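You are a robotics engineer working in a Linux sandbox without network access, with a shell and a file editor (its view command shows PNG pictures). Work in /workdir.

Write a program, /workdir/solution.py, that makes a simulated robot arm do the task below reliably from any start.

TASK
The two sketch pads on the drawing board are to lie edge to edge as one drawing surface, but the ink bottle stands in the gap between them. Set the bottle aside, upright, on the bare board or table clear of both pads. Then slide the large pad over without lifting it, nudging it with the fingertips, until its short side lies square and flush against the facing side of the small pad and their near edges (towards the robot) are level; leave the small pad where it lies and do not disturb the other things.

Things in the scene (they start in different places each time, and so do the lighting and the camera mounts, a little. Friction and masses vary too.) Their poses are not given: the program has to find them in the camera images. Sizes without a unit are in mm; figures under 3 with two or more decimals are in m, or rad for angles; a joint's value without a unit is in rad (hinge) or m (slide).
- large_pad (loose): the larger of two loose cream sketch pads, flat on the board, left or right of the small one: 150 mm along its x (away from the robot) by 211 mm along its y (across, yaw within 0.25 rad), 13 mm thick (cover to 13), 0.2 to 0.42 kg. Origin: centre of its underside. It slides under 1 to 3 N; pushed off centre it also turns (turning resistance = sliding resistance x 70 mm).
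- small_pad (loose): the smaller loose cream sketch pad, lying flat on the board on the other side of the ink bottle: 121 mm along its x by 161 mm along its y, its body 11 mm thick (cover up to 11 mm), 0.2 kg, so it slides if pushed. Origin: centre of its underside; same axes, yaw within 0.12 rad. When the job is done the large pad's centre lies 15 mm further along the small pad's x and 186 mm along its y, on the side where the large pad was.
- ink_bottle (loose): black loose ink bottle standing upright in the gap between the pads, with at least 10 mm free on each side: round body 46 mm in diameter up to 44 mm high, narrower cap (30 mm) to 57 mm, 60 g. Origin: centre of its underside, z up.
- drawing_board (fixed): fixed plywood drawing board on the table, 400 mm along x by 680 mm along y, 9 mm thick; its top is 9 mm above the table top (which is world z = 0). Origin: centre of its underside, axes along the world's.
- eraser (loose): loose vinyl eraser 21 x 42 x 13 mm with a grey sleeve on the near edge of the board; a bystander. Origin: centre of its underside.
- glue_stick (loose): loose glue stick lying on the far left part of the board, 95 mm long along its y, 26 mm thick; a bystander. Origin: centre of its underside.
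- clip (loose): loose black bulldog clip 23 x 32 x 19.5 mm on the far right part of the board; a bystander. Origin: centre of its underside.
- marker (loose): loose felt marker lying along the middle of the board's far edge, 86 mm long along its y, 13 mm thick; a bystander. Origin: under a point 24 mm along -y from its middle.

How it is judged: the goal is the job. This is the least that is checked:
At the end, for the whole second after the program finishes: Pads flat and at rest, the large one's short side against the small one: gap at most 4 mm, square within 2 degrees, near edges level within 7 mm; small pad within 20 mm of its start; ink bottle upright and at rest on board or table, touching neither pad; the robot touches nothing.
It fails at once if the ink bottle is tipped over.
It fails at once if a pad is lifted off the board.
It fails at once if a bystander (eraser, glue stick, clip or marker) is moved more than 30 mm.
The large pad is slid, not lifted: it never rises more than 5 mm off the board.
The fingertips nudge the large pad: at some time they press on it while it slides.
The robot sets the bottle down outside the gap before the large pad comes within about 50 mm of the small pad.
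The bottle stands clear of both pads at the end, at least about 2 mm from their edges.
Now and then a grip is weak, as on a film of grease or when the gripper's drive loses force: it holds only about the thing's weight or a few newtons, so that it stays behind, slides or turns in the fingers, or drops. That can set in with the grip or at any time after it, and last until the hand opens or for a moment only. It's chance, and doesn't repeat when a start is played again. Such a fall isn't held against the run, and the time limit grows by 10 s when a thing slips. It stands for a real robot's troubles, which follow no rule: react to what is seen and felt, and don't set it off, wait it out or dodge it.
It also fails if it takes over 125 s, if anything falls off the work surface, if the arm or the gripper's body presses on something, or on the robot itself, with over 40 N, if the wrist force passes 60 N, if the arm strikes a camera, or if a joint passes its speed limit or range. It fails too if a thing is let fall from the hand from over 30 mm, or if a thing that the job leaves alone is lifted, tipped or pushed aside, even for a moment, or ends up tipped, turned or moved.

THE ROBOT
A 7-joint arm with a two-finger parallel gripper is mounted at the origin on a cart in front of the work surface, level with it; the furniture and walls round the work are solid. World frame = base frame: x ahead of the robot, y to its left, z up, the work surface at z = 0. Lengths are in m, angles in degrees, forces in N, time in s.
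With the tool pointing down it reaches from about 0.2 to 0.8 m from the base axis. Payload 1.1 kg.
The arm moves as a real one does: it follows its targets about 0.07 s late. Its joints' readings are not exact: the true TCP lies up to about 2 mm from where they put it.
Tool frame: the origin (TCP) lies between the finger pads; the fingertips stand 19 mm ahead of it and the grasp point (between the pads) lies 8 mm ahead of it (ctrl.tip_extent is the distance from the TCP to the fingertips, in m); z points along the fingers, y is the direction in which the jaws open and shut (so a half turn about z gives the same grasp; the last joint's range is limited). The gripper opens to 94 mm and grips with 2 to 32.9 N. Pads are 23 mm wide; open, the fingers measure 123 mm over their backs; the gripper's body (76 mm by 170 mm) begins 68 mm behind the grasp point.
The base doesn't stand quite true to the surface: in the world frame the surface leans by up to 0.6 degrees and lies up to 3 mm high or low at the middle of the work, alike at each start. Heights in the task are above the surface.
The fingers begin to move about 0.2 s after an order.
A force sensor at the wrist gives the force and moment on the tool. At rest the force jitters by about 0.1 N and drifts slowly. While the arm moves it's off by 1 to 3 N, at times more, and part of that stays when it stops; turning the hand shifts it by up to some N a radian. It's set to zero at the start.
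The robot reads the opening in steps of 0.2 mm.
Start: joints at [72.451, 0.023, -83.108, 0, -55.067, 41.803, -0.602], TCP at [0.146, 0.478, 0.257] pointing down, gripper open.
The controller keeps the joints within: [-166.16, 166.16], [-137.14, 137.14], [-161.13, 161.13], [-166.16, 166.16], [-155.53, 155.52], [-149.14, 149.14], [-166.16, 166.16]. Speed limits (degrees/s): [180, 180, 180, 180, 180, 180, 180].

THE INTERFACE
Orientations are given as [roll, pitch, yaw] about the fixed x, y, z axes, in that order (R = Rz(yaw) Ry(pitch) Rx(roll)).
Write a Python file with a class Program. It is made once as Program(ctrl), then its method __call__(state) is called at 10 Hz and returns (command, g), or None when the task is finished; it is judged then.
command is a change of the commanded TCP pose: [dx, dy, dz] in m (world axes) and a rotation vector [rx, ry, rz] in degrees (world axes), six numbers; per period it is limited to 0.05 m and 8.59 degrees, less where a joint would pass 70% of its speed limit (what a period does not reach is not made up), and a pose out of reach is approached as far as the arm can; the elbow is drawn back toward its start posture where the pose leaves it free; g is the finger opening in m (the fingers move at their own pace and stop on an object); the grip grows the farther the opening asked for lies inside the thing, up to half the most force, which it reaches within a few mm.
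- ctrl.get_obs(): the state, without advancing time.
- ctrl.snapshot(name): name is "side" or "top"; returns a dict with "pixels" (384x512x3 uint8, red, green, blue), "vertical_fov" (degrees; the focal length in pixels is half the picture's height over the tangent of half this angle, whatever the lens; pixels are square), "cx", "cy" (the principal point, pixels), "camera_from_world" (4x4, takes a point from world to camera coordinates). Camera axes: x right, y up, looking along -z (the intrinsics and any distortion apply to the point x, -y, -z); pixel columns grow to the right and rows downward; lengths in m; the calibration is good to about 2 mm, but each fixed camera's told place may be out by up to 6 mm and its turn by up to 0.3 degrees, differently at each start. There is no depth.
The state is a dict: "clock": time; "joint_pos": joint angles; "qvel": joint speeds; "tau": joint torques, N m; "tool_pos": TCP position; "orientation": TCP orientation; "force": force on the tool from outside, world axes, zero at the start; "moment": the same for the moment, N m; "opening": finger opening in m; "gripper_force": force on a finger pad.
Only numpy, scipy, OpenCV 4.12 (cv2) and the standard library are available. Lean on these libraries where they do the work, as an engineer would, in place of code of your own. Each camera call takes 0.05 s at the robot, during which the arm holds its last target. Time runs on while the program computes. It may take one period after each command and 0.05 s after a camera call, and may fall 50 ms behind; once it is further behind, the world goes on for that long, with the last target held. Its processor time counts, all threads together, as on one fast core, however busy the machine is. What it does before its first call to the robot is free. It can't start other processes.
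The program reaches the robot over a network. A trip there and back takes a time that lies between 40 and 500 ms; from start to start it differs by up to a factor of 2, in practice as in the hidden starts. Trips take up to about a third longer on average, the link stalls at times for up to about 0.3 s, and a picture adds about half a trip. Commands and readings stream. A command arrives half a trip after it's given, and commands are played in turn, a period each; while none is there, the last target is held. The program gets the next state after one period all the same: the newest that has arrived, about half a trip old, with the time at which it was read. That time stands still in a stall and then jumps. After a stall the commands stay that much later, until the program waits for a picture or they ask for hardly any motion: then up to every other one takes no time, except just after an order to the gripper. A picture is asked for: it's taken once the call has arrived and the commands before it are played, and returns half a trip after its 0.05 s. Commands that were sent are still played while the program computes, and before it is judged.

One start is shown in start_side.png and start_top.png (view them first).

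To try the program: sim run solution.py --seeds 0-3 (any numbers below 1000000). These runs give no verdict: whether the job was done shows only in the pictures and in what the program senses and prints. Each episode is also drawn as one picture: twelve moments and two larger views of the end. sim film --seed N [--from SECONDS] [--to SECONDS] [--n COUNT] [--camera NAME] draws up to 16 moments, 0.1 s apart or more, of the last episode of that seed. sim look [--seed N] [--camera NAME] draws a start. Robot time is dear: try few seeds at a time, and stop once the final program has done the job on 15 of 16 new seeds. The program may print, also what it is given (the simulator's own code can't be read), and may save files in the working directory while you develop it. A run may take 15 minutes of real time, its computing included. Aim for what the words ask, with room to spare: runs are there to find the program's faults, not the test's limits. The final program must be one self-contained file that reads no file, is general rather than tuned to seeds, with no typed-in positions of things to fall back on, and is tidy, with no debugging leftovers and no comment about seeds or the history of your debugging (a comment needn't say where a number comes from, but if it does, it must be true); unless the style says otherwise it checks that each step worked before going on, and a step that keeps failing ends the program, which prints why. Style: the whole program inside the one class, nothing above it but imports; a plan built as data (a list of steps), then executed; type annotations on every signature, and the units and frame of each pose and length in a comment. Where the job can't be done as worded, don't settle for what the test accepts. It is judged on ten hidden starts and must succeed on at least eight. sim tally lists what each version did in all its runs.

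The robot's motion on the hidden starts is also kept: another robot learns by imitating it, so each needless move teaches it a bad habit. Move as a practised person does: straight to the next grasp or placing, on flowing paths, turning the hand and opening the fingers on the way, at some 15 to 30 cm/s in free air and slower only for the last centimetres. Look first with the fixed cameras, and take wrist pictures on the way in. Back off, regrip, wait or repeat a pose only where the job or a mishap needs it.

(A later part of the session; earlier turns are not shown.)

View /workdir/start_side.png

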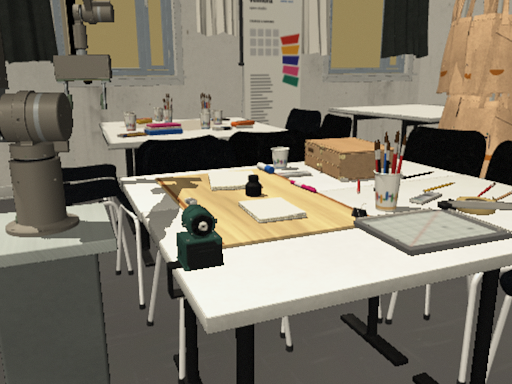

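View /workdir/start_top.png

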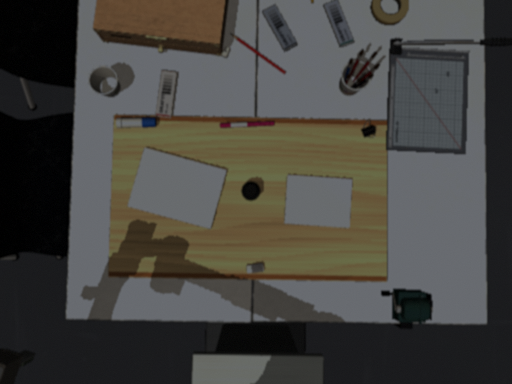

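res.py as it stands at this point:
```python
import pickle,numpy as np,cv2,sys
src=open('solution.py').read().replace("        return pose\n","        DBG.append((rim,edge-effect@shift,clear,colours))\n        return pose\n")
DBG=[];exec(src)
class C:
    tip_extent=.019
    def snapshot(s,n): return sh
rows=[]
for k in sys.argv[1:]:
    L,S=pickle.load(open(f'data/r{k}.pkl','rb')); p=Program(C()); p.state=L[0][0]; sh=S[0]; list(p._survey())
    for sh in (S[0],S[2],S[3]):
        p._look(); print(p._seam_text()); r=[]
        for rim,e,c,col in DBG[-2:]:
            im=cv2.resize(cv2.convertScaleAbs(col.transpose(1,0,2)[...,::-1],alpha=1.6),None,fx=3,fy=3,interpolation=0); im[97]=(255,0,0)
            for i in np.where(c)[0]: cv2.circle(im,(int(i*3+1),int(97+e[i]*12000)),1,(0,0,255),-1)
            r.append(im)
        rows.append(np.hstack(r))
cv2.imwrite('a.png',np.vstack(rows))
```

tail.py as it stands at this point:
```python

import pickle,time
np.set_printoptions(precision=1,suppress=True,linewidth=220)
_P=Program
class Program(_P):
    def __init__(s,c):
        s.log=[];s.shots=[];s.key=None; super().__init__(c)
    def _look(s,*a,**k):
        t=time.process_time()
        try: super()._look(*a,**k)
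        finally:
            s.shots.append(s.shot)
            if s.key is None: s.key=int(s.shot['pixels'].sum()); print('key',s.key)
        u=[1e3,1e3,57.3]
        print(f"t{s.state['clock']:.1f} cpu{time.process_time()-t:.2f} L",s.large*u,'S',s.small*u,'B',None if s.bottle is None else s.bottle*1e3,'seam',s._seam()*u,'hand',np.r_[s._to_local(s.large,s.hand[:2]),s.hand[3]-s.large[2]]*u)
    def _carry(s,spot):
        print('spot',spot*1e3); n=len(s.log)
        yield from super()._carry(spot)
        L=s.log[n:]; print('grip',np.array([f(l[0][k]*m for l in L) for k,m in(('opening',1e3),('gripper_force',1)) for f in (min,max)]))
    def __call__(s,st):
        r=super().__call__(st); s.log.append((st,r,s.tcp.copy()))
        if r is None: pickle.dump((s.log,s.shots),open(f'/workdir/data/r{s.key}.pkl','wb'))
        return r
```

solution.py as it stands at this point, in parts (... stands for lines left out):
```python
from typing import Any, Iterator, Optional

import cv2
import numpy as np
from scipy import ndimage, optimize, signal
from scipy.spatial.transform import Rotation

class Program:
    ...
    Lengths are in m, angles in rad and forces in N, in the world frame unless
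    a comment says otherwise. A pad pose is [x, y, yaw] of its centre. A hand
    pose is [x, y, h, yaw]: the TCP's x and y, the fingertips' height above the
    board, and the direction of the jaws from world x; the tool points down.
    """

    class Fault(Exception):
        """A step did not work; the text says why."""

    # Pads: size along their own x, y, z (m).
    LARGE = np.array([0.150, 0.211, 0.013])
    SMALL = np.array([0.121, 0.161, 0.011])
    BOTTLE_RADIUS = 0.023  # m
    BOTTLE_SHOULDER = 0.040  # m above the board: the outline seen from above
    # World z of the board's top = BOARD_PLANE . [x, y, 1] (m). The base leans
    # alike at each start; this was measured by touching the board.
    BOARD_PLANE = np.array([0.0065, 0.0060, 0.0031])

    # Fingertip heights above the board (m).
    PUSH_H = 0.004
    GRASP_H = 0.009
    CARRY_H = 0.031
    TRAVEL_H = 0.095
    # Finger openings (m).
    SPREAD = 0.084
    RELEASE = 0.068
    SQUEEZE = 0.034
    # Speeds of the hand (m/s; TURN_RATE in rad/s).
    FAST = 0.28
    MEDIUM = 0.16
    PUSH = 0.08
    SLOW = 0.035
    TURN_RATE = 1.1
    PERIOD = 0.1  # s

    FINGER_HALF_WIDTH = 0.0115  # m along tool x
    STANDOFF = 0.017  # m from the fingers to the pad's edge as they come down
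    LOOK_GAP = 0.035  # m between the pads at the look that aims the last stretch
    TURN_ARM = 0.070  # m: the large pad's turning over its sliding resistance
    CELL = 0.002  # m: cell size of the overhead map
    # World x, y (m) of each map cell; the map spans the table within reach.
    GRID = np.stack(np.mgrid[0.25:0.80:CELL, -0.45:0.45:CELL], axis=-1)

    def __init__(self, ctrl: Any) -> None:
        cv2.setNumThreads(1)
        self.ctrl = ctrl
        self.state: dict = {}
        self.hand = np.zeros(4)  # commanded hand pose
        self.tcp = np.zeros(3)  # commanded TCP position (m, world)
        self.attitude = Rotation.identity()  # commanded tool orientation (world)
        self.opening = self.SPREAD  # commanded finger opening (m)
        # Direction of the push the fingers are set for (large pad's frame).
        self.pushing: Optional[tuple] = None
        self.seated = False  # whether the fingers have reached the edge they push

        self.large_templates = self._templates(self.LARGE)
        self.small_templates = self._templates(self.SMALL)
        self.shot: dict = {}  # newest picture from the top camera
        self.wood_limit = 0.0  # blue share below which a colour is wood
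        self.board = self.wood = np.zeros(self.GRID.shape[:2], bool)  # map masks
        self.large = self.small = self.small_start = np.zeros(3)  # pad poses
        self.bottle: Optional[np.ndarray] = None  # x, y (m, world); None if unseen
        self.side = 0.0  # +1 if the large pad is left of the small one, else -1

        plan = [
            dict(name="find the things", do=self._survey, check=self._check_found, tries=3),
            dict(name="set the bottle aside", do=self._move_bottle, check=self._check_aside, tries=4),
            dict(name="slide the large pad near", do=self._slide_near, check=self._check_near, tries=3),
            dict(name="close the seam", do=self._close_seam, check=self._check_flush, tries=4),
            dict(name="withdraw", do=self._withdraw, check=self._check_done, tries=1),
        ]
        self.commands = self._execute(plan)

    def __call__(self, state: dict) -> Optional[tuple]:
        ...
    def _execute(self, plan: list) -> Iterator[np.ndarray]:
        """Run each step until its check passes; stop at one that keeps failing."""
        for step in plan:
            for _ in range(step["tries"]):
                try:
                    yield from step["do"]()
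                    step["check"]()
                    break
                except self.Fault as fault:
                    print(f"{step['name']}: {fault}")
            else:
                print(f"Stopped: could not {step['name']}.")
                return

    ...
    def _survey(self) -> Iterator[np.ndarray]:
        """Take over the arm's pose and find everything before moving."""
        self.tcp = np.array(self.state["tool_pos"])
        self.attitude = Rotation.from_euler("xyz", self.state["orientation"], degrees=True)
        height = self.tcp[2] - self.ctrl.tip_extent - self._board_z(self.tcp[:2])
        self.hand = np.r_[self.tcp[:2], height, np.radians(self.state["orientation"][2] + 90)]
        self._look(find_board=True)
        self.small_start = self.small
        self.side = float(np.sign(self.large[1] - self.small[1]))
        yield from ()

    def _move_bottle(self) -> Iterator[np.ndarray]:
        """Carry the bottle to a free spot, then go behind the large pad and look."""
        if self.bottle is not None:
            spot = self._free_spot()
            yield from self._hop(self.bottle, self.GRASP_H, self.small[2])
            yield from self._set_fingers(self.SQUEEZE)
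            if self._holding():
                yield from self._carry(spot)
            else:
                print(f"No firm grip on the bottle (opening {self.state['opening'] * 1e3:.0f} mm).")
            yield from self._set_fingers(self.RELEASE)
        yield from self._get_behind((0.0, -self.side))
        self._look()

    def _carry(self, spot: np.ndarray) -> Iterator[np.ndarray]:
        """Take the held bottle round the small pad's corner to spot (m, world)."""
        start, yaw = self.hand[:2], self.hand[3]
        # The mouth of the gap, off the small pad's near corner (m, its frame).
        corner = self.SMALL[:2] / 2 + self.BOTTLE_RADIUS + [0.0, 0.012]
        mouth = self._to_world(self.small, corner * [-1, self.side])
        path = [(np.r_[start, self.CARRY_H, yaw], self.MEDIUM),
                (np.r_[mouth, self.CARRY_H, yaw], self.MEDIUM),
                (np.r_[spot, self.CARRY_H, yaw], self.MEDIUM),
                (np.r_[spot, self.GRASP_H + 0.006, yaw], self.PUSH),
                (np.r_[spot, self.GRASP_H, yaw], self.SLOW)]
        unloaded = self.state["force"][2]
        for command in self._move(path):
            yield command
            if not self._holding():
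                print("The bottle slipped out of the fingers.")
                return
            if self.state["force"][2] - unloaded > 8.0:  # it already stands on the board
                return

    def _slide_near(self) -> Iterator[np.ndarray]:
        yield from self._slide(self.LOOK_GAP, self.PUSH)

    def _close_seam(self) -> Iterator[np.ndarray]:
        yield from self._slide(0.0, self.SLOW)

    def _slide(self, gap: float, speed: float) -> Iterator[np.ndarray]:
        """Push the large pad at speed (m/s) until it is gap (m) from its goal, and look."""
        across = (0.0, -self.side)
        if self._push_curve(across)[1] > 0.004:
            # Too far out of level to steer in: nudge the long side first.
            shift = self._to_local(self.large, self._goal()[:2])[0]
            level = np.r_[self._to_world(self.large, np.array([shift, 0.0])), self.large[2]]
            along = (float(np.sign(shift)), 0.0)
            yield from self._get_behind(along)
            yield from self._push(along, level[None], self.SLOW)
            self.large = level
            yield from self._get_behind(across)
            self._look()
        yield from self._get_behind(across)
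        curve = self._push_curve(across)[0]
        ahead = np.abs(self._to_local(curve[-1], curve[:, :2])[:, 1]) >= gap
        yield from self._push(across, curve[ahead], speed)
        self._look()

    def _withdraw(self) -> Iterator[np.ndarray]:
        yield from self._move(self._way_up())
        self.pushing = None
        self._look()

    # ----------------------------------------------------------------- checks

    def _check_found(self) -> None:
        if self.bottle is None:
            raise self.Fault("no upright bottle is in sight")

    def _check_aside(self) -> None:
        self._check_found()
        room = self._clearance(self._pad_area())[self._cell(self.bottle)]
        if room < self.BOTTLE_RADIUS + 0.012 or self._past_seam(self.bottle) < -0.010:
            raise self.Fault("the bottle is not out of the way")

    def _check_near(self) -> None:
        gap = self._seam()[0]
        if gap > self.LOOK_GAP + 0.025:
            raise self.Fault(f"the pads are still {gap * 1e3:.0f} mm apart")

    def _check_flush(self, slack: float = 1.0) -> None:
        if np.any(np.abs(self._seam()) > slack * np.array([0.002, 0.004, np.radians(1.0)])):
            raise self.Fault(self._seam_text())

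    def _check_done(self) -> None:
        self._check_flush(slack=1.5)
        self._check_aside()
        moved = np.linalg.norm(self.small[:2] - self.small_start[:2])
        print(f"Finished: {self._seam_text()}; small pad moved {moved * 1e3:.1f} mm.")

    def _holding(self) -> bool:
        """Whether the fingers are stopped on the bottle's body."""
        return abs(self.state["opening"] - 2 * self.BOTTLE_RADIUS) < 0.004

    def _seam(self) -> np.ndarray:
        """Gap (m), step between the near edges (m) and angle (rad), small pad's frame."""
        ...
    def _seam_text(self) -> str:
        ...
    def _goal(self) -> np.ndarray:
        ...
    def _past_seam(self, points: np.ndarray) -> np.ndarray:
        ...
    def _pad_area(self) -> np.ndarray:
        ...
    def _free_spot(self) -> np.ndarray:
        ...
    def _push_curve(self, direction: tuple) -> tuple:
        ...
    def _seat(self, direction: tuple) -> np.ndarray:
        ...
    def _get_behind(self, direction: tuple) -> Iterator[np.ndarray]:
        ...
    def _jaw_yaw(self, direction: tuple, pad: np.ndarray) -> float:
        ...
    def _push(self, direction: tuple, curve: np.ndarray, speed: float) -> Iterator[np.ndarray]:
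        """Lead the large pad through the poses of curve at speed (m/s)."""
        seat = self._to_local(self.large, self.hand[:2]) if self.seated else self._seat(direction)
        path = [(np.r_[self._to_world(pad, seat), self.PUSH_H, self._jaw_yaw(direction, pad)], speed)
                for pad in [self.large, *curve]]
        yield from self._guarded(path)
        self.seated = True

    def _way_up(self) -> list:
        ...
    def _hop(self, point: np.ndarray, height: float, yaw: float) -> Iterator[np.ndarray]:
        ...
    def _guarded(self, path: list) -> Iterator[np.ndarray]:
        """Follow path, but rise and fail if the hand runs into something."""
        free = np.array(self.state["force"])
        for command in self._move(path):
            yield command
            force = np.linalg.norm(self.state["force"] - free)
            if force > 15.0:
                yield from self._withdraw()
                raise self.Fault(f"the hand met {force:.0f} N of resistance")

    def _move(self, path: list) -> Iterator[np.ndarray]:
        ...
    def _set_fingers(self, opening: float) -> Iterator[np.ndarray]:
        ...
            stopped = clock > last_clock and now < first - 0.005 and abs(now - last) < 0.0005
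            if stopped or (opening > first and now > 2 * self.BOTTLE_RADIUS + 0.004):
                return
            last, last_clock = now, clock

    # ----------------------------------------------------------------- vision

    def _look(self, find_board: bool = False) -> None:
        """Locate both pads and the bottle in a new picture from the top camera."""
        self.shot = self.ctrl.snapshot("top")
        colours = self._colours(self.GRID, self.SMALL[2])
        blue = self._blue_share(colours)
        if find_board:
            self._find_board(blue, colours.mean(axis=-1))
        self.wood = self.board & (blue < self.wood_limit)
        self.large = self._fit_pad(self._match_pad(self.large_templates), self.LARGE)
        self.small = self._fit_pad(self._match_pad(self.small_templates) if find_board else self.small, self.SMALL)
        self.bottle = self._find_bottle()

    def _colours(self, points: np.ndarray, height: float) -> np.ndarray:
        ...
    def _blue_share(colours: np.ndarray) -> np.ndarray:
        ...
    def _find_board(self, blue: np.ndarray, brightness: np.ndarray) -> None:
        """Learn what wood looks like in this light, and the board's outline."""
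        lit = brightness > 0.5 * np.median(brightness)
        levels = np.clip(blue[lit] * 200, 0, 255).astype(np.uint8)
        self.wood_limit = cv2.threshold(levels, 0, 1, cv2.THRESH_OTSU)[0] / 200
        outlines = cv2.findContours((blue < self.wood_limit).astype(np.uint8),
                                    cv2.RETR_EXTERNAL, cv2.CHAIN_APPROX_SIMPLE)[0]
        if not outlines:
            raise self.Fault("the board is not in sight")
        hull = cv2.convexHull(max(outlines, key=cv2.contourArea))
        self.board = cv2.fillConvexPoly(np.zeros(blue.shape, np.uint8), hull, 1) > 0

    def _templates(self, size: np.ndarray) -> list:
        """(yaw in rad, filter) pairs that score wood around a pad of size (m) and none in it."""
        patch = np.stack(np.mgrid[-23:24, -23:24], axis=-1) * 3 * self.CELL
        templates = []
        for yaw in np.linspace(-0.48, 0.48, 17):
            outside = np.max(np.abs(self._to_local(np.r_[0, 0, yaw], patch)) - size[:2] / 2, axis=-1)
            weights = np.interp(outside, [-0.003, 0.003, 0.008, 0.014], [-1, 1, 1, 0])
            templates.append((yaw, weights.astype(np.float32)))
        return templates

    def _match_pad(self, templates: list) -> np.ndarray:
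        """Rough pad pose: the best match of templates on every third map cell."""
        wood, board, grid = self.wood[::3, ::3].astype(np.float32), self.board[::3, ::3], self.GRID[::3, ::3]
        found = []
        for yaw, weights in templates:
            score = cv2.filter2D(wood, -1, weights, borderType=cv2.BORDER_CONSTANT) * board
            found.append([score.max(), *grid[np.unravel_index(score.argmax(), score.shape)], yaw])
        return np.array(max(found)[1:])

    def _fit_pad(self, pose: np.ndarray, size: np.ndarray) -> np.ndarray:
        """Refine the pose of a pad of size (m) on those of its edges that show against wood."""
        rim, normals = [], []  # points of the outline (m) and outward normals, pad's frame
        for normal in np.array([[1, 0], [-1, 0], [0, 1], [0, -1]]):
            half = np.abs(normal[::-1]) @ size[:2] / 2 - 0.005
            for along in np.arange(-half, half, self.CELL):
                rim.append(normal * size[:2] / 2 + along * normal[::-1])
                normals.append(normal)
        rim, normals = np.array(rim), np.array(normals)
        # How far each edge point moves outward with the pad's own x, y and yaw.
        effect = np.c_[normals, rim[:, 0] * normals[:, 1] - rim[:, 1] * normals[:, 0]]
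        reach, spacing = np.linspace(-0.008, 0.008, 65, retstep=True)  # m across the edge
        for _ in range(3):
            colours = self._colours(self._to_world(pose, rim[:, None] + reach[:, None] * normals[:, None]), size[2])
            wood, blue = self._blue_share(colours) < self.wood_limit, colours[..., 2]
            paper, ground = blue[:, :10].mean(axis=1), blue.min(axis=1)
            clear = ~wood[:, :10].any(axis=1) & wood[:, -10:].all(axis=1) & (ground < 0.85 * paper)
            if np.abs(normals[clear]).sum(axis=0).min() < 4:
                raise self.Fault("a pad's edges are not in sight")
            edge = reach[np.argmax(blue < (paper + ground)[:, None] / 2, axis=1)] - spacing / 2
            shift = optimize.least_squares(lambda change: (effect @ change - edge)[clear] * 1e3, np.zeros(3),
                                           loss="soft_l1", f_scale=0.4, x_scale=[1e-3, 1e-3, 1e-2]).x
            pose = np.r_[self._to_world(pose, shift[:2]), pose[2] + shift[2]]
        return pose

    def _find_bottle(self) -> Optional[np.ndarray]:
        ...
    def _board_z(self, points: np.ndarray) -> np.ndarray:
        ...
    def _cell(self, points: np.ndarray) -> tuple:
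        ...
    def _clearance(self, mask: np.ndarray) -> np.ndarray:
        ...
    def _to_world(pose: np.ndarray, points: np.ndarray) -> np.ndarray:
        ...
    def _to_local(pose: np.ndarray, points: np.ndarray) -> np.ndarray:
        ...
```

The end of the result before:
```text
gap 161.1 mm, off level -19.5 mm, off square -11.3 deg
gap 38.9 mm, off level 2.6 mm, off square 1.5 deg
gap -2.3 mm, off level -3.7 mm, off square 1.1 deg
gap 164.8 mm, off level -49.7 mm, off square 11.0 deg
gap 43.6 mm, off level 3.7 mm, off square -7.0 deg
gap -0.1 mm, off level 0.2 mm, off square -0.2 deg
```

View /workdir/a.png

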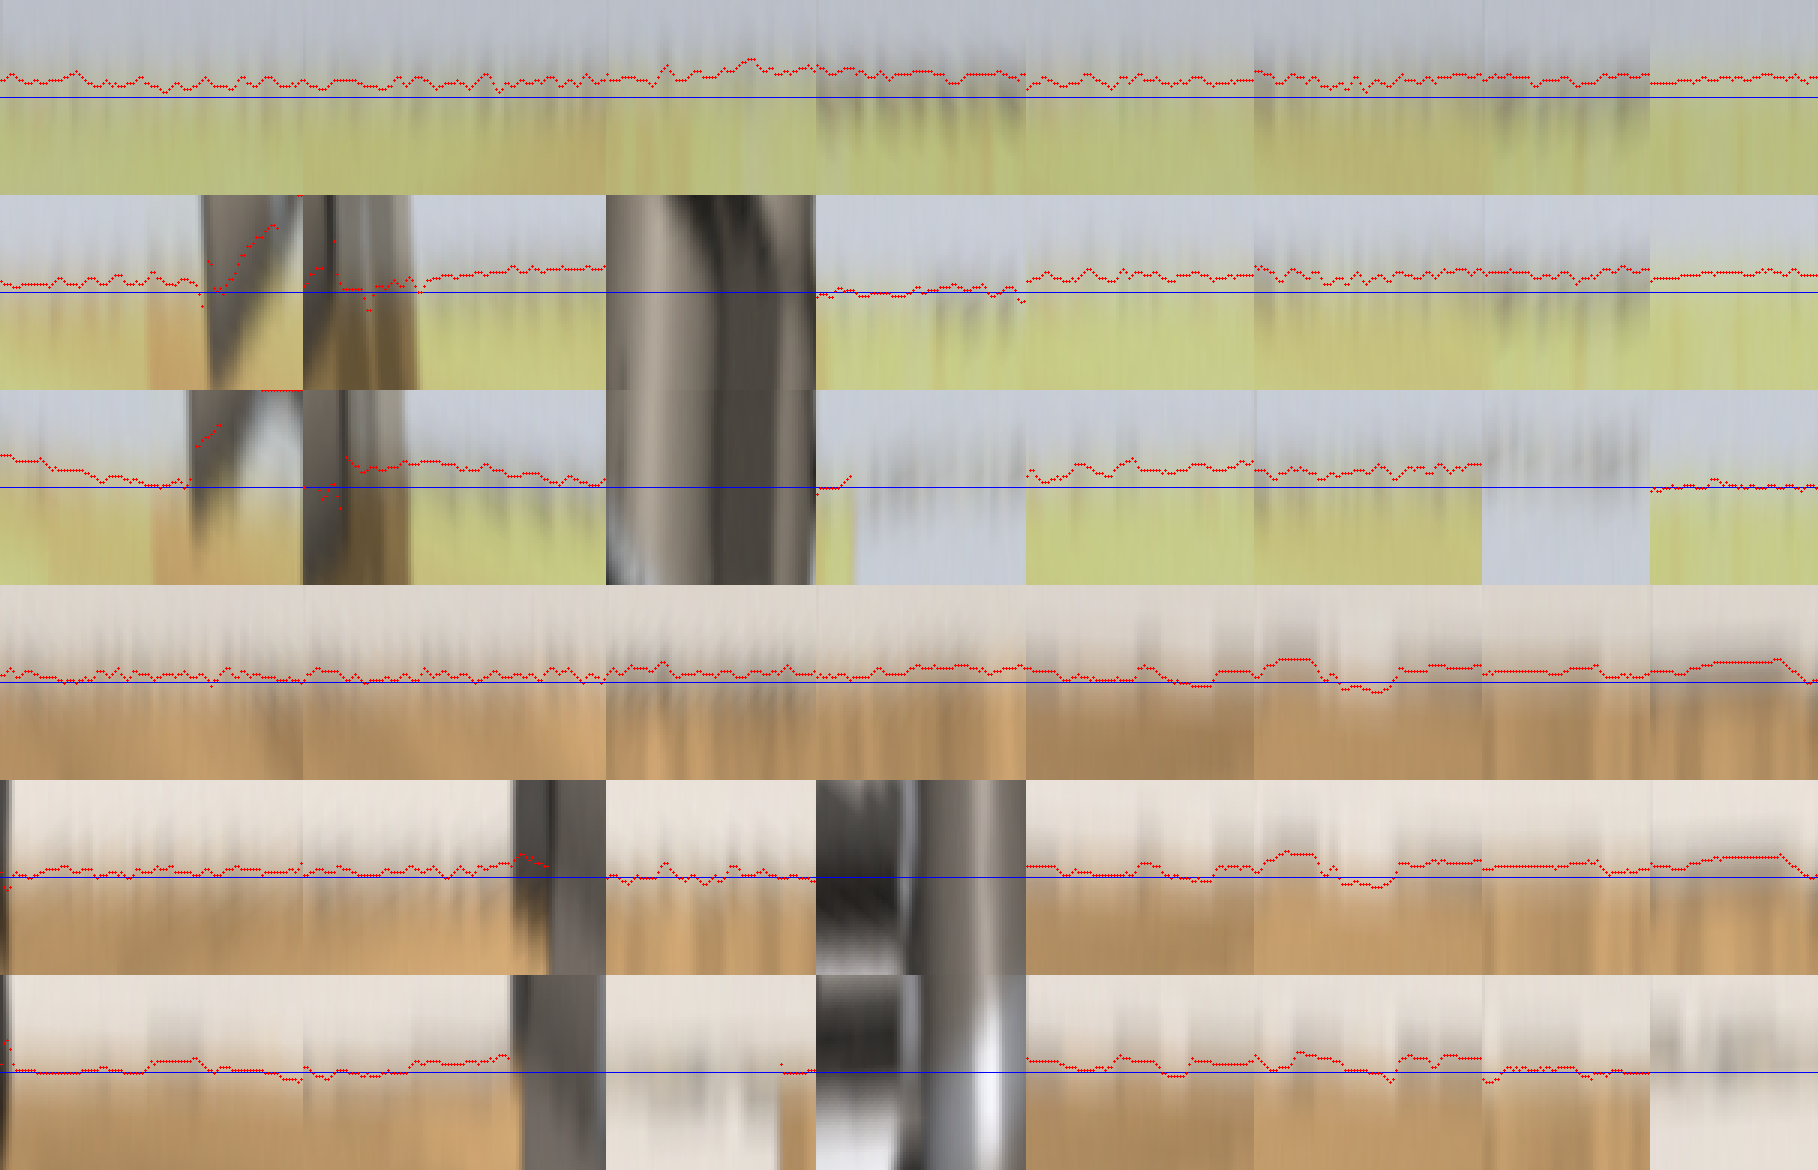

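```bash
cd /workdir; python3 - <<'E'
s=open('solution.py').read()
def rep(a,b):
    global s
    assert s.count(a)==1,(s.count(a),a); s=s.replace(a,b)
def between(a,b,t):
    global s
    s=s[:s.index(a)]+t+s[s.index(b):]
rep('''the text says why."""
''','''the text says why."""

    class Blind(Exception):
        """The board or a pad cannot be seen; the text says which."""
''')
rep("PUSH_H = 0.004","PUSH_H = 0.005");rep("GRASP_H = 0.009","GRASP_H = 0.014");rep("CARRY_H = 0.031","CARRY_H = 0.030")
rep("SQUEEZE = 0.034","SQUEEZE = 0.043")
rep("    TURN_ARM =","    OVERTRAVEL = 0.0008  # m pushed past the goal, so that the pads do meet\n    TURN_ARM =")
rep("check=self._check_found, tries=3","check=self._check_found, tries=2")
rep('''                    print(f"{step['name']}: {fault}")
''','''                    print(f"{step['name']}: {fault}")
                except self.Blind as fault:
                    print(f"Stopped: could not {step['name']}: {fault}.")
                    return
''')
between("    def _move_bottle","    def _slide_near",'''    def _move_bottle(self) -> Iterator[np.ndarray]:
        """Carry the bottle to a free spot, then go behind the large pad and look."""
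        if self.bottle is None:
            yield from self._step_back()
            return
        spot = self._free_spot()
        yield from self._hop(self.bottle, self.GRASP_H, self.small[2])
        yield from self._set_fingers(self.SQUEEZE)
        arrived = self._on_bottle() and (yield from self._carry(spot))
        yield from self._set_fingers(self.RELEASE)
        if arrived:
            yield from self._get_behind((0.0, -self.side))
            yield from self._observe()
        else:
            print("The grip on the bottle did not hold.")
            yield from self._step_back()

    def _carry(self, spot: np.ndarray) -> Generator[np.ndarray, None, bool]:
        """Take the bottle round the small pad to spot (m, world); False if the grip gives way."""
        start, yaw = self.hand[:2], self.hand[3]
        # The mouth of the gap, off the small pad's near corner (m, its frame).
        corner = self.SMALL[:2] / 2 + self.BOTTLE_RADIUS + [0.004, 0.012]
        mouth = self._to_world(self.small, corner * [-1, self.side])
        in_gap = self._to_local(self.small, start)[0] > -corner[0]
        route = [start, mouth, spot] if in_gap else [start, spot]
        path = [(np.r_[point, self.CARRY_H, yaw], self.MEDIUM) for point in route]
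        path += [(np.r_[spot, self.GRASP_H + 0.006, yaw], self.PUSH), (np.r_[spot, self.GRASP_H, yaw], self.SLOW)]
        grip, last_firm = self.state["gripper_force"], self.state["clock"]
        for command in self._move(path):
            yield command
            if self._on_bottle() and self.state["gripper_force"] > 0.3 * grip:
                last_firm = self.state["clock"]
            elif self.state["clock"] - last_firm > 0.15:
                # Let the readings catch up; if the bottle is still there, stand it down.
                yield from [np.zeros(6)] * 5
                if self._on_bottle():
                    yield from self._move([(np.r_[self.hand[:2], self.GRASP_H, yaw], self.SLOW)])
                return False
        return True

''')
rep("self._slide(0.0, self.SLOW)","self._slide(-self.OVERTRAVEL, self.SLOW)")
between("            self.large = level","    # ----------------------------------------------------------------- checks",'''            yield from self._get_behind(across)
            yield from self._observe()
        yield from self._get_behind(across)
        curve = self._push_curve(across)[0]
        if gap > 0:
            curve = curve[np.abs(self._to_local(curve[-1], curve[:, :2])[:, 1]) >= gap]
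        else:
            beyond = self._to_world(curve[-1], -gap * np.array(across))
            curve = np.vstack([curve, np.r_[beyond, self.small[2]]])
        if len(curve):
            yield from self._push(across, curve, speed)
            yield from self._observe()

    def _withdraw(self) -> Iterator[np.ndarray]:
        yield from self._move(self._way_up())
        self.pushing = None
        yield from self._observe()

    def _observe(self) -> Iterator[np.ndarray]:
        """Look; if the arm hides a pad, take it out of the way and look again."""
        try:
            self._look()
        except self.Blind:
            yield from self._step_back()

    def _step_back(self) -> Iterator[np.ndarray]:
        """Raise the hand beyond the large pad's outer side, where it hides nothing, and look."""
        point = self._to_world(self.large, np.array([0.0, self.side * 0.9 * self.LARGE[1]]))
        yield from self._move(self._way_up() + [(np.r_[point, self.TRAVEL_H, self.large[2]], self.FAST)])
        self.pushing = None
        self._look()

''')
rep("Any, Iterator","Any, Generator, Iterator")
rep("def _holding(","def _on_bottle(")
rep('''        if np.any(np.abs(self._seam()) > slack * np.array([0.002, 0.004, np.radians(1.0)])):
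''','''        gap, step, angle = self._seam() / slack
        if gap > 0.0015 or abs(step) > 0.004 or abs(angle) > np.radians(1.0):
''')
rep("if self._push_curve(across)[1] > 0.004:","if self._push_curve(across)[1] > 0.003:")
rep("        self.seated = True\n","        self.seated, self.large = True, curve[-1]\n")
rep("                yield from self._withdraw()\n                raise","                yield from self._step_back()\n                raise")
rep('self.Fault("the board is','self.Blind("the board is');rep('''self.Fault("a pad's''','''self.Blind("a pad's''')
rep("with the pad's own x, y and yaw.","with the pad's own x, y and yaw,\n        # and with a margin common to all edges that takes up blur and scale errors.")
rep("rim[:, 1] * normals[:, 0]]","rim[:, 1] * normals[:, 0], np.ones(len(rim))]")
between("            shift = optimize.least_squares","            pose = np.r_[self._to_world(pose, shift",'''            # Points darker than lit paper may belong to the arm or its shadow.
            trust = np.minimum(paper / np.percentile(paper[clear], 80), 1) ** 4
            shift = optimize.least_squares(lambda change: (trust * (effect @ change - edge))[clear] * 1e3,
                                           np.zeros(4), loss="soft_l1", f_scale=0.5, x_scale=1e-2).x
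''')
open('solution.py','w').write(s)
t=open('tail.py').read().replace("        yield from super()._carry(spot)","        ok=yield from super()._carry(spot)").replace("(min,max)]))\n","(min,max)]),ok)\n        return ok\n")
open('tail.py','w').write(t)
E
python3 res.py 47999399 46511937 45261484; cat solution.py tail.py > dev.py; sim run dev.py --seeds 5-8
```

```text
gap 161.1 mm, off level -19.8 mm, off square -11.3 deg
gap 37.8 mm, off level 2.7 mm, off square 1.7 deg
gap -0.9 mm, off level -2.0 mm, off square -0.3 deg
gap 165.0 mm, off level -50.0 mm, off square 11.0 deg
gap 43.3 mm, off level 3.5 mm, off square -7.0 deg
gap 0.6 mm, off level 0.1 mm, off square -0.1 deg
gap 176.4 mm, off level -1.0 mm, off square -8.0 deg
gap 34.8 mm, off level 0.1 mm, off square 0.2 deg
gap 0.9 mm, off level 1.0 mm, off square -0.0 deg
seed 5: ran (19.17 s, 0.05 s of it while the program computed)
  peaks (forces smoothed over 0.04 s; joint_speed as a share of its limit): {'wrist_N': 3.12, 'joint_speed': 0.23}
  printed:
    key 44904688
    t0.0 cpu0.15 L [528.4 212.7 -13.2] S [ 527.2 -131.4   -3.8] B [580.6  42.8] seam [  0.  -36.1  -9.4] hand [-433.1  171.    -3.8]
    spot [398. -74.]
    grip [45.1 45.1 16.4 16.5] True
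    t10.3 cpu0.13 L [528.4 213.1 -13.2] S [ 527.2 -131.4   -3.8] B [397.6 -69.1] seam [157.8 -36.1  -9.4] hand [  0.1 133.6  -0. ]
    t13.7 cpu0.13 L [556.4  90.1   0.5] S [ 527.2 -131.4   -3.8] B [397.6 -69. ] seam [36.9 -0.1  4.3] hand [ -3.9 117.2   0.2]
    t15.7 cpu0.13 L [551.5  23.1  -3.8] S [ 527.3 -131.2   -3.8] B [397.6 -69.1] seam [-30.5  -0.6  -0. ] hand [ -3.5 146.7   0. ]
    t17.2 cpu0.13 L [552.5  50.6  -3.7] S [ 527.  -132.4   -3.8] B [397.6 -69.1] seam [-1.7 -1.2  0.2] hand [ -2.2 129.1  -0.1]
    Finished: gap -1.7 mm, off level -1.2 mm, off square 0.2 deg; small pad moved 1.0 mm.
seed 6: ran (19.7 s, 0.07 s of it while the program computed)
  peaks (forces smoothed over 0.04 s; joint_speed as a share of its limit): {'wrist_N': 1.92, 'joint_speed': 0.25}
  printed:
    key 40897502
    t0.0 cpu0.18 L [570.4 207.6  -4.7] S [ 556.5 -165.1    5. ] B [576.3  29.4] seam [ 0.  31.9 -9.7] hand [-445.7  234.4  -12.2]
    spot [ 420. -128.]
    grip [45.3 45.3 16.4 16.5] True
    t10.4 cpu0.12 L [570.4 207.8  -4.6] S [ 556.5 -165.1    5. ] B [ 419.1 -124.8] seam [184.2  32.1  -9.6] hand [  0.3 133.8  -0.1]
    t13.4 cpu0.11 L [553.4  56.1   3.9] S [ 556.5 -165.1    5. ] B [ 419.2 -124.8] seam [34.5  1.8 -1.1] hand [ -0.8 119.3  -0. ]
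    t16.9 cpu0.10 L [554.3  19.1   5.2] S [ 556.7 -167.     5.1] B [ 419.2 -124.8] seam [-0.5 -0.1  0. ] hand [  1.  191.5  -0.1]
    t17.8 cpu0.12 L [554.3  19.1   5.2] S [ 556.7 -166.9    5.1] B [ 419.1 -124.7] seam [-0.5 -0.2  0.1] hand [  1.1 191.5  -0.2]
    Finished: gap -0.5 mm, off level -0.2 mm, off square 0.1 deg; small pad moved 1.9 mm.
seed 7: ran (18.25 s, 0.05 s of it while the program computed)
  peaks (forces smoothed over 0.04 s; joint_speed as a share of its limit): {'wrist_N': 1.81, 'joint_speed': 0.24}
  printed:
    key 41142942
    t0.0 cpu0.17 L [ 564.8 -143.1    9.4] S [539.2 226.9  -2.8] B [538.7  38.2] seam [-0.  28.9 12.2] hand [-311.8  681.2  -26.4]
    spot [402. 184.]
    grip [45.3 45.3 16.4 16.4] True
    t10.1 cpu0.14 L [ 564.7 -143.4    9.5] S [539.2 226.9  -2.8] B [403.6 181.3] seam [182.6  28.8  12.2] hand [   0.1 -133.7   -0. ]
    t13.0 cpu0.14 L [544.7   2.6  -1.9] S [539.2 226.9  -2.8] B [403.5 181.3] seam [37.8  1.8  0.9] hand [  -1.1 -115.7   -0. ]
    t15.1 cpu0.15 L [544.8  41.6  -2.7] S [539.2 228.3  -2.6] B [403.5 181.3] seam [ 0.3 -0.6 -0.1] hand [  -1.3 -116.1   -0.1]
    t16.4 cpu0.15 L [544.6  42.3  -2.7] S [539.2 228.7  -2.6] B [403.6 181.3] seam [ 0.  -0.8 -0.1] hand [  -1.  -126.8   -0.1]
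    Finished: gap 0.0 mm, off level -0.8 mm, off square -0.1 deg; small pad moved 1.9 mm.
seed 8: ran (18.07 s, 0.07 s of it while the program computed)
  peaks (forces smoothed over 0.04 s; joint_speed as a share of its limit): {'wrist_N': 2.41, 'joint_speed': 0.24}
  printed:
    key 48274003
    t0.0 cpu0.21 L [559.4 215.2  -3.7] S [ 520.9 -143.1   -3.3] B [510.1  42. ] seam [ 0.   3.3 -0.4] hand [-429.8  235.7  -13.3]
    spot [392. -86.]
    grip [45.5 45.5 16.4 16.4] True
    t10.0 cpu0.13 L [559.3 215.7  -3.6] S [ 520.9 -143.1   -3.3] B [391.  -82.7] seam [174.4   3.2  -0.3] hand [  0.3 133.5  -0.1]
    t12.9 cpu0.14 L [549.6  77.4  -3.8] S [ 520.9 -143.1   -3.3] B [391.  -82.7] seam [35.8  1.5 -0.5] hand [ -1.9 119.    0.3]
    t14.8 cpu0.11 L [540.3 -45.4  -2.9] S [ 520.7 -143.8   -3.5] B [391.1 -82.7] seam [-86.7  -1.    0.6] hand [  0.4 205.6  -0.4]
    t16.1 cpu0.14 L [542.7  24.8  -2.9] S [ 520.4 -145.6   -3.1] B [391.1 -82.7] seam [-14.7  -1.4   0.2] hand [  1.4 145.3  -0.4]
    Finished: gap -14.7 mm, off level -1.4 mm, off square 0.2 deg; small pad moved 2.5 mm.
seed 5 drawn, picture: /workdir/pics/film_18_5.png
seed 6 drawn, picture: /workdir/pics/film_18_6.png
seed 7 drawn, picture: /workdir/pics/film_18_7.png
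seed 8 drawn, picture: /workdir/pics/film_18_8.png
4 run
```

```bash
cd /workdir; cat > dbg.py <<'E'
import pickle,numpy as np,cv2,sys
from solution import Program
class C:
    tip_extent=.019
    def snapshot(s,n): return sh
rows=[]
for k in sys.argv[1:]:
    L,S=pickle.load(open(f'data/r{k}.pkl','rb')); p=Program(C()); p.state=L[0][0]; sh=S[0]; list(p._survey())
    sh=S[3]
    try: p._look()
    except Exception as e: print(e)
    print(p._match_pad(p.large_templates),p._goal(),p.wood_limit)
    c=p._colours(p.GRID,.011)
    rows.append(cv2.resize(np.hstack([cv2.convertScaleAbs(c[::-1,::-1,::-1],alpha=1.6),np.dstack([p.wood[::-1,::-1]*np.uint8(255)]*3)]),None,fx=1.7,fy=1.7))
cv2.imwrite('a.png',np.vstack(rows))
E
python3 dbg.py 44904688 40897502 48274003
```

View /workdir/a.png

```text
[ 0.55   0.024 -0.06 ] [ 0.55412514  0.0534482  -0.066739  ] 0.855
a pad's edges are not in sight
[0.556 0.006 0.06 ] [0.55467946 0.02148564 0.08736874] 0.84
[ 0.538 -0.042 -0.06 ] [ 0.5465474   0.04100503 -0.06105246] 0.845
```

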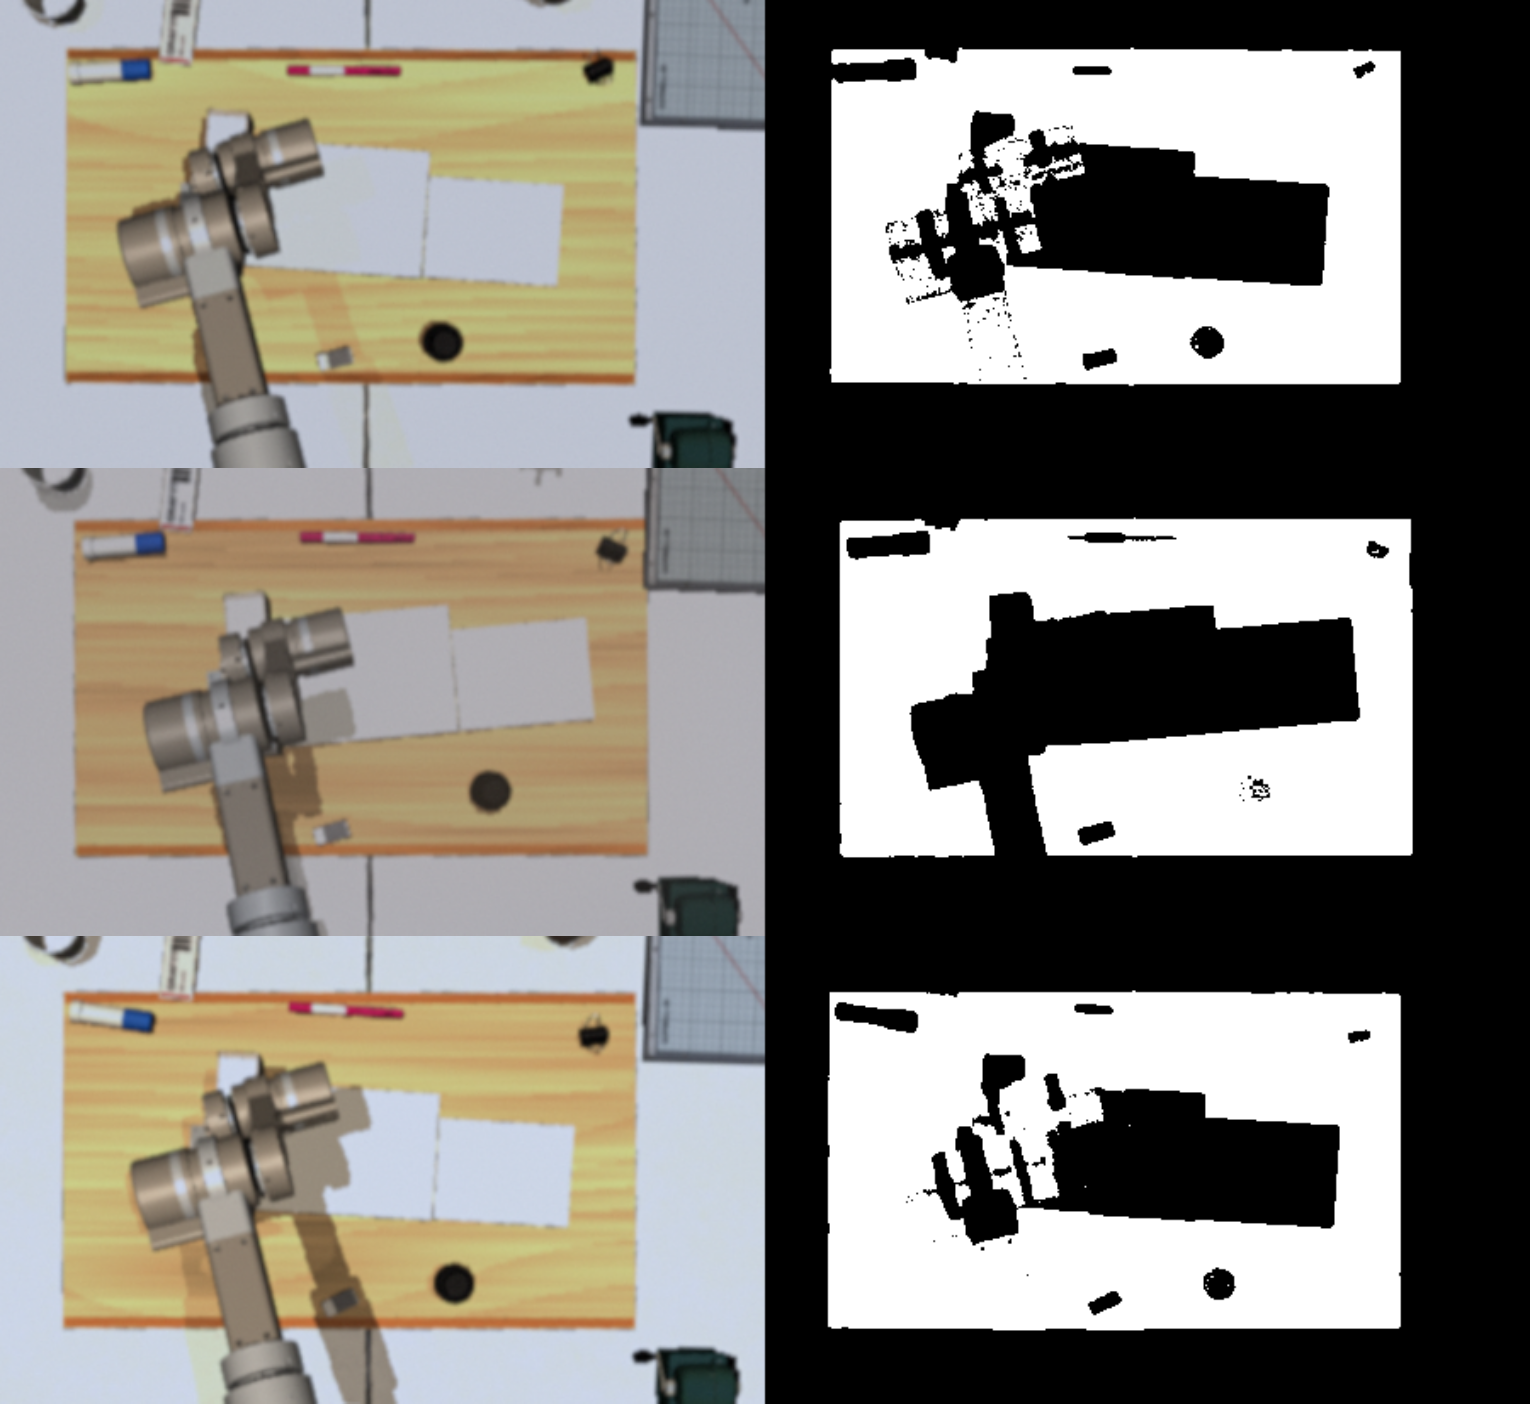

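```bash
cd /workdir; cat > ed.py <<'E'
s=open('solution.py').read()
def rep(a,b):
    global s
    assert s.count(a)==1,(s.count(a),a); s=s.replace(a,b)
def between(a,b,t):
    global s
    s=s[:s.index(a)]+t+s[s.index(b):]
def save():
    open('solution.py','w').write(s); open('dev.py','w').write(s+open('tail.py').read())
E
python3 - <<'E'
from ed import *
rep("    OVERTRAVEL = 0.0008  # m pushed past the goal, so that the pads do meet\n","")
rep("-self.OVERTRAVEL","0.0")
between("        if gap > 0:","        if len(curve):","        curve = curve[np.abs(self._to_local(curve[-1], curve[:, :2])[:, 1]) >= gap]\n")
between("        self.large = self._fit_pad(","        self.bottle = self._find_bottle()",'''        if first:
            self.small = self._match_pad(self.small_templates, self.wood, self.board)
        self.small = self._fit_pad(self.small, self.SMALL)
        # The small pad counts as background to the large one, which cannot overlap it.
        offset = np.abs(self._to_local(self.small, self.GRID))
        ground = self.wood | np.all(offset < self.SMALL[:2] / 2 + self.CELL, axis=-1)
        beside = self.board & (offset[..., 1] > (self.SMALL[1] + self.LARGE[1]) / 2 - 0.004)
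        self.large = self._fit_pad(self._match_pad(self.large_templates, ground, beside), self.LARGE)
''')
rep("find_board: bool","first: bool");rep("if find_board:","if first:");rep("find_board=True","first=True")
rep("        self.wood_limit = cv2.threshold(levels, 0, 1, cv2.THRESH_OTSU)[0] / 200\n","""        split = cv2.threshold(levels, 0, 1, cv2.THRESH_OTSU)[0]
        # Keep the limit near the wood's own colour: the arm and shaded paper lie about the split.
        self.wood_limit = (split + np.percentile(levels[levels <= split], 90)) / 2 / 200
""")
rep("score wood around a pad of size (m) and none in it","score background just outside a pad of size (m), none inside")
rep("[-0.003, 0.003, 0.008, 0.014], [-1, 1, 1, 0]","[-0.018, -0.003, 0.003, 0.018], [0, -1, 1, 0]")
between("    def _match_pad","            found.append([score.max()",'''    def _match_pad(self, templates: list, ground: np.ndarray, centres: np.ndarray) -> np.ndarray:
        """Rough pad pose that best matches templates, given map masks of background and allowed centres."""
        ground, centres, grid = ground[::3, ::3].astype(np.float32), centres[::3, ::3], self.GRID[::3, ::3]
        found = []
        for yaw, weights in templates:
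            score = cv2.filter2D(ground, -1, weights, borderType=cv2.BORDER_CONSTANT) * centres
''')
rep("if gap > 0.0015 or","if not -0.004 < gap < 0.002 or")
save()
E
cat > rep.py <<'E'
import pickle,numpy as np,glob
from solution import Program
class C:
    tip_extent=.019
    def snapshot(s,n): return sh
for k in sorted(glob.glob('data/r*.pkl')):
    L,S=pickle.load(open(k,'rb')); p=Program(C()); p.state=L[0][0]; sh=S[0]; list(p._survey()); o=[p._free_spot().round(3)]
    for sh in S[1:]:
        try: p._look(); o.append((p._seam()*[1e3,1e3,57.3]).round(1))
        except Exception as e: o.append(e)
    np.set_printoptions(suppress=True);print(k[6:-4],round(p.wood_limit,2),*o)
E
python3 rep.py
```

```text
40897502 0.76 [ 0.418 -0.128] [184.2  32.1  -9.7] [34.5  1.8 -1.1] [-0.1 -0.3  0.1] [-0.6 -0.1  0. ] [-0.5 -0.1  0.1]
41142942 0.74 [0.402 0.184] [182.6  28.8  12.2] [37.8  1.8  0.9] [ 0.3 -0.6 -0.1] [ 0.  -0.8 -0.1]
44904688 0.76 [ 0.398 -0.074] [157.8 -36.1  -9.4] [36.9 -0.1  4.3] [-0.9 -0.5 -0.1] [-1.4 -1.2  0.1]
45261484 0.69 [0.412 0.176] [176.4  -0.9  -8. ] [34.8  0.1  0.2] [ 0.8  1.  -0. ] [0.2 1.2 0. ]
46511937 0.71 [0.422 0.16 ] [165.2 -50.1  11. ] [43.3  3.5 -7. ] [ 0.5  0.1 -0.1] [ 1.1 -0.6 -0. ]
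47999399 0.77 [ 0.42  -0.092] [161.6 -19.5 -11.3] [37.8  2.7  1.7] [-0.9 -2.1 -0.3] a pad's edges are not in sight [-0.9 -2.  -0.3]
48274003 0.75 [ 0.39  -0.086] [174.4   3.2  -0.3] [35.8  1.5 -0.5] [-0.5 -1.5  0.1] [-0.5 -1.4  0.1]
```

```bash
cd /workdir; python3 - <<'E'
from ed import *
rep("""        reach, spacing = np.linspace(-0.008, 0.008, 65, retstep=True)  # m across the edge
        for _ in range(3):
""","""        for span in (0.016, 0.010, 0.008):
            reach, spacing = np.linspace(-span, span, 65, retstep=True)  # m across the edge
""")
rep("SQUEEZE = 0.043","SQUEEZE = 0.040\n    BITE = 0.0008  # inside the gripped width: a light hold that yields at the set-down")
rep("""        for command in self._move(path):
            yield command
            if self._on""","""        self.opening = self.state["opening"] - self.BITE
        for command in self._move(path):
            yield command
            if self._on""")
rep("0.3 * grip","0.2 * grip")
save()
E
python3 rep.py; sim run dev.py --seeds 9-11
```

```text
40897502 0.76 [ 0.418 -0.128] [184.3  32.   -9.7] [34.5  1.8 -1.1] [-0.1 -0.2  0.1] [-0.6 -0.2  0. ] [-0.5 -0.2  0.1]
41142942 0.74 [0.402 0.184] [182.6  28.9  12.2] [37.8  1.8  0.9] [ 0.3 -0.6 -0.1] [ 0.  -0.7 -0.1]
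44904688 0.76 [ 0.398 -0.074] [157.8 -36.   -9.4] [36.9 -0.1  4.3] [-0.9 -0.5 -0.2] [-1.4 -1.1  0.1]
45261484 0.69 [0.412 0.176] [176.4  -0.9  -8. ] [34.8  0.1  0.2] [ 0.8  1.  -0. ] [0.2 1.1 0. ]
46511937 0.71 [0.422 0.16 ] [165.2 -50.1  11. ] [43.3  3.5 -7. ] [ 0.5  0.  -0.1] [ 1.1 -0.6 -0. ]
47999399 0.77 [ 0.42  -0.092] [161.6 -19.5 -11.3] [37.8  2.8  1.7] [-0.9 -2.1 -0.3] [-1.2 -2.  -0.2] [-0.8 -2.  -0.3]
48274003 0.75 [ 0.39  -0.086] [174.4   3.2  -0.3] [35.8  1.5 -0.5] [-0.6 -1.5  0.1] [-0.6 -1.5  0.1]
seed 9: ran (17.93 s, 0.08 s of it while the program computed)
  peaks (forces smoothed over 0.04 s; joint_speed as a share of its limit): {'wrist_N': 2.82, 'joint_speed': 0.24}
  printed:
    key 45375701
    t0.0 cpu0.22 L [526.2 220.2  -5.2] S [ 531.3 -148.1   -3.1] B [512.9  34. ] seam [  0.  -39.5  -2.1] hand [-402.4  222.3  -11.8]
    spot [400. -92.]
    grip [45.3 45.3 16.4 16.5] True
    t9.7 cpu0.11 L [526.3 220.5  -5.2] S [ 531.3 -148.    -3.1] B [405.  -89.1] seam [181.7 -39.2  -2.2] hand [ -0.1 133.7   0. ]
    t12.9 cpu0.12 L [562.7  76.1  -1.2] S [ 531.3 -148.    -3.1] B [405.  -89.1] seam [39.5  4.8  1.9] hand [ -7.8 114.1   0.5]
    t14.9 cpu0.12 L [553.7  36.8  -3.4] S [ 531.3 -148.1   -3.1] B [405.  -89.1] seam [-0.1 -2.2 -0.2] hand [ -6.2 114.2   0.3]
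    t16.1 cpu0.16 L [551.8  35.7  -2.8] S [ 530.9 -149.9   -2.7] B [405.  -89.1] seam [ 0.4 -2.4 -0.1] hand [ -3.2 125.5  -0.3]
    Finished: gap 0.4 mm, off level -2.4 mm, off square -0.1 deg; small pad moved 1.9 mm.
seed 10: ran (17.45 s, 0.06 s of it while the program computed)
  peaks (forces smoothed over 0.04 s; joint_speed as a share of its limit): {'wrist_N': 2.78, 'joint_speed': 0.23}
  printed:
    key 49933938
    t0.0 cpu0.19 L [530.5 217.7   2.2] S [ 541.2 -137.5   -3.8] B [562.5  47.7] seam [  0.  -48.6   6. ] hand [-374.6  274.8  -19.1]
    spot [410. -80.]
    grip [45.3 45.3 16.4 16.5] True
    t9.6 cpu0.14 L [530.5 217.9   2.2] S [ 541.2 -137.5   -3.7] B [410.  -77.3] seam [167.9 -48.4   6. ] hand [  0.1 133.8  -0. ]
    t12.7 cpu0.12 L [573.4  86.4  -1. ] S [ 541.2 -137.5   -3.8] B [410.  -77.2] seam [39.5  3.   2.7] hand [ -5.8 114.1   0.2]
    t14.5 cpu0.14 L [566.6  46.1  -3.9] S [ 541.2 -137.3   -3.9] B [410.  -77.2] seam [-1.2 -1.8  0. ] hand [ -4.7 115.2   0.1]
    t15.7 cpu0.16 L [565.2  45.   -3.6] S [ 540.9 -139.    -3.7] B [410.  -77.2] seam [-0.8 -2.1  0.1] hand [ -2.7 126.5  -0.2]
    Finished: gap -0.8 mm, off level -2.1 mm, off square 0.1 deg; small pad moved 1.6 mm.
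seed 11: ran (17.75 s, 0.06 s of it while the program computed)
  peaks (forces smoothed over 0.04 s; joint_speed as a share of its limit): {'wrist_N': 2.29, 'joint_speed': 0.25}
  printed:
    key 44951270
    t0.0 cpu0.17 L [511.9 218.4 -10.6] S [ 552.4 -147.8    0.3] B [504.9  22.3] seam [  0.  -52.8 -10.9] hand [-407.8  187.8   -6.4]
    spot [ 418. -100.]
    grip [45.3 45.7  3.8 16.4] True
    t9.3 cpu0.15 L [512.1 218.5 -10.6] S [ 552.4 -147.8    0.4] B [409.  -98.1] seam [180.6 -52.6 -11. ] hand [ -0.2 133.9   0.1]
    t13.1 cpu0.18 L [564.6  75.    5.2] S [ 552.4 -147.8    0.3] B [408.8 -97.8] seam [36.7 -1.   4.9] hand [ -3.1 116.6   0. ]
    t14.8 cpu0.14 L [567.6  37.8   0.4] S [ 552.5 -147.5    0.3] B [407.8 -98.1] seam [-0.8  1.8  0.1] hand [ -4.7 117.1  -0.1]
    t16.0 cpu0.19 L [565.7  35.6   0.7] S [ 552.  -149.7    0.9] B [409.1 -98.1] seam [-1.   2.1 -0.2] hand [ -2.1 129.3  -0.3]
    Finished: gap -1.0 mm, off level 2.1 mm, off square -0.2 deg; small pad moved 1.9 mm.
seed 9 drawn, picture: /workdir/pics/film_21_9.png
seed 10 drawn, picture: /workdir/pics/film_21_10.png
seed 11 drawn, picture: /workdir/pics/film_21_11.png
3 run
```

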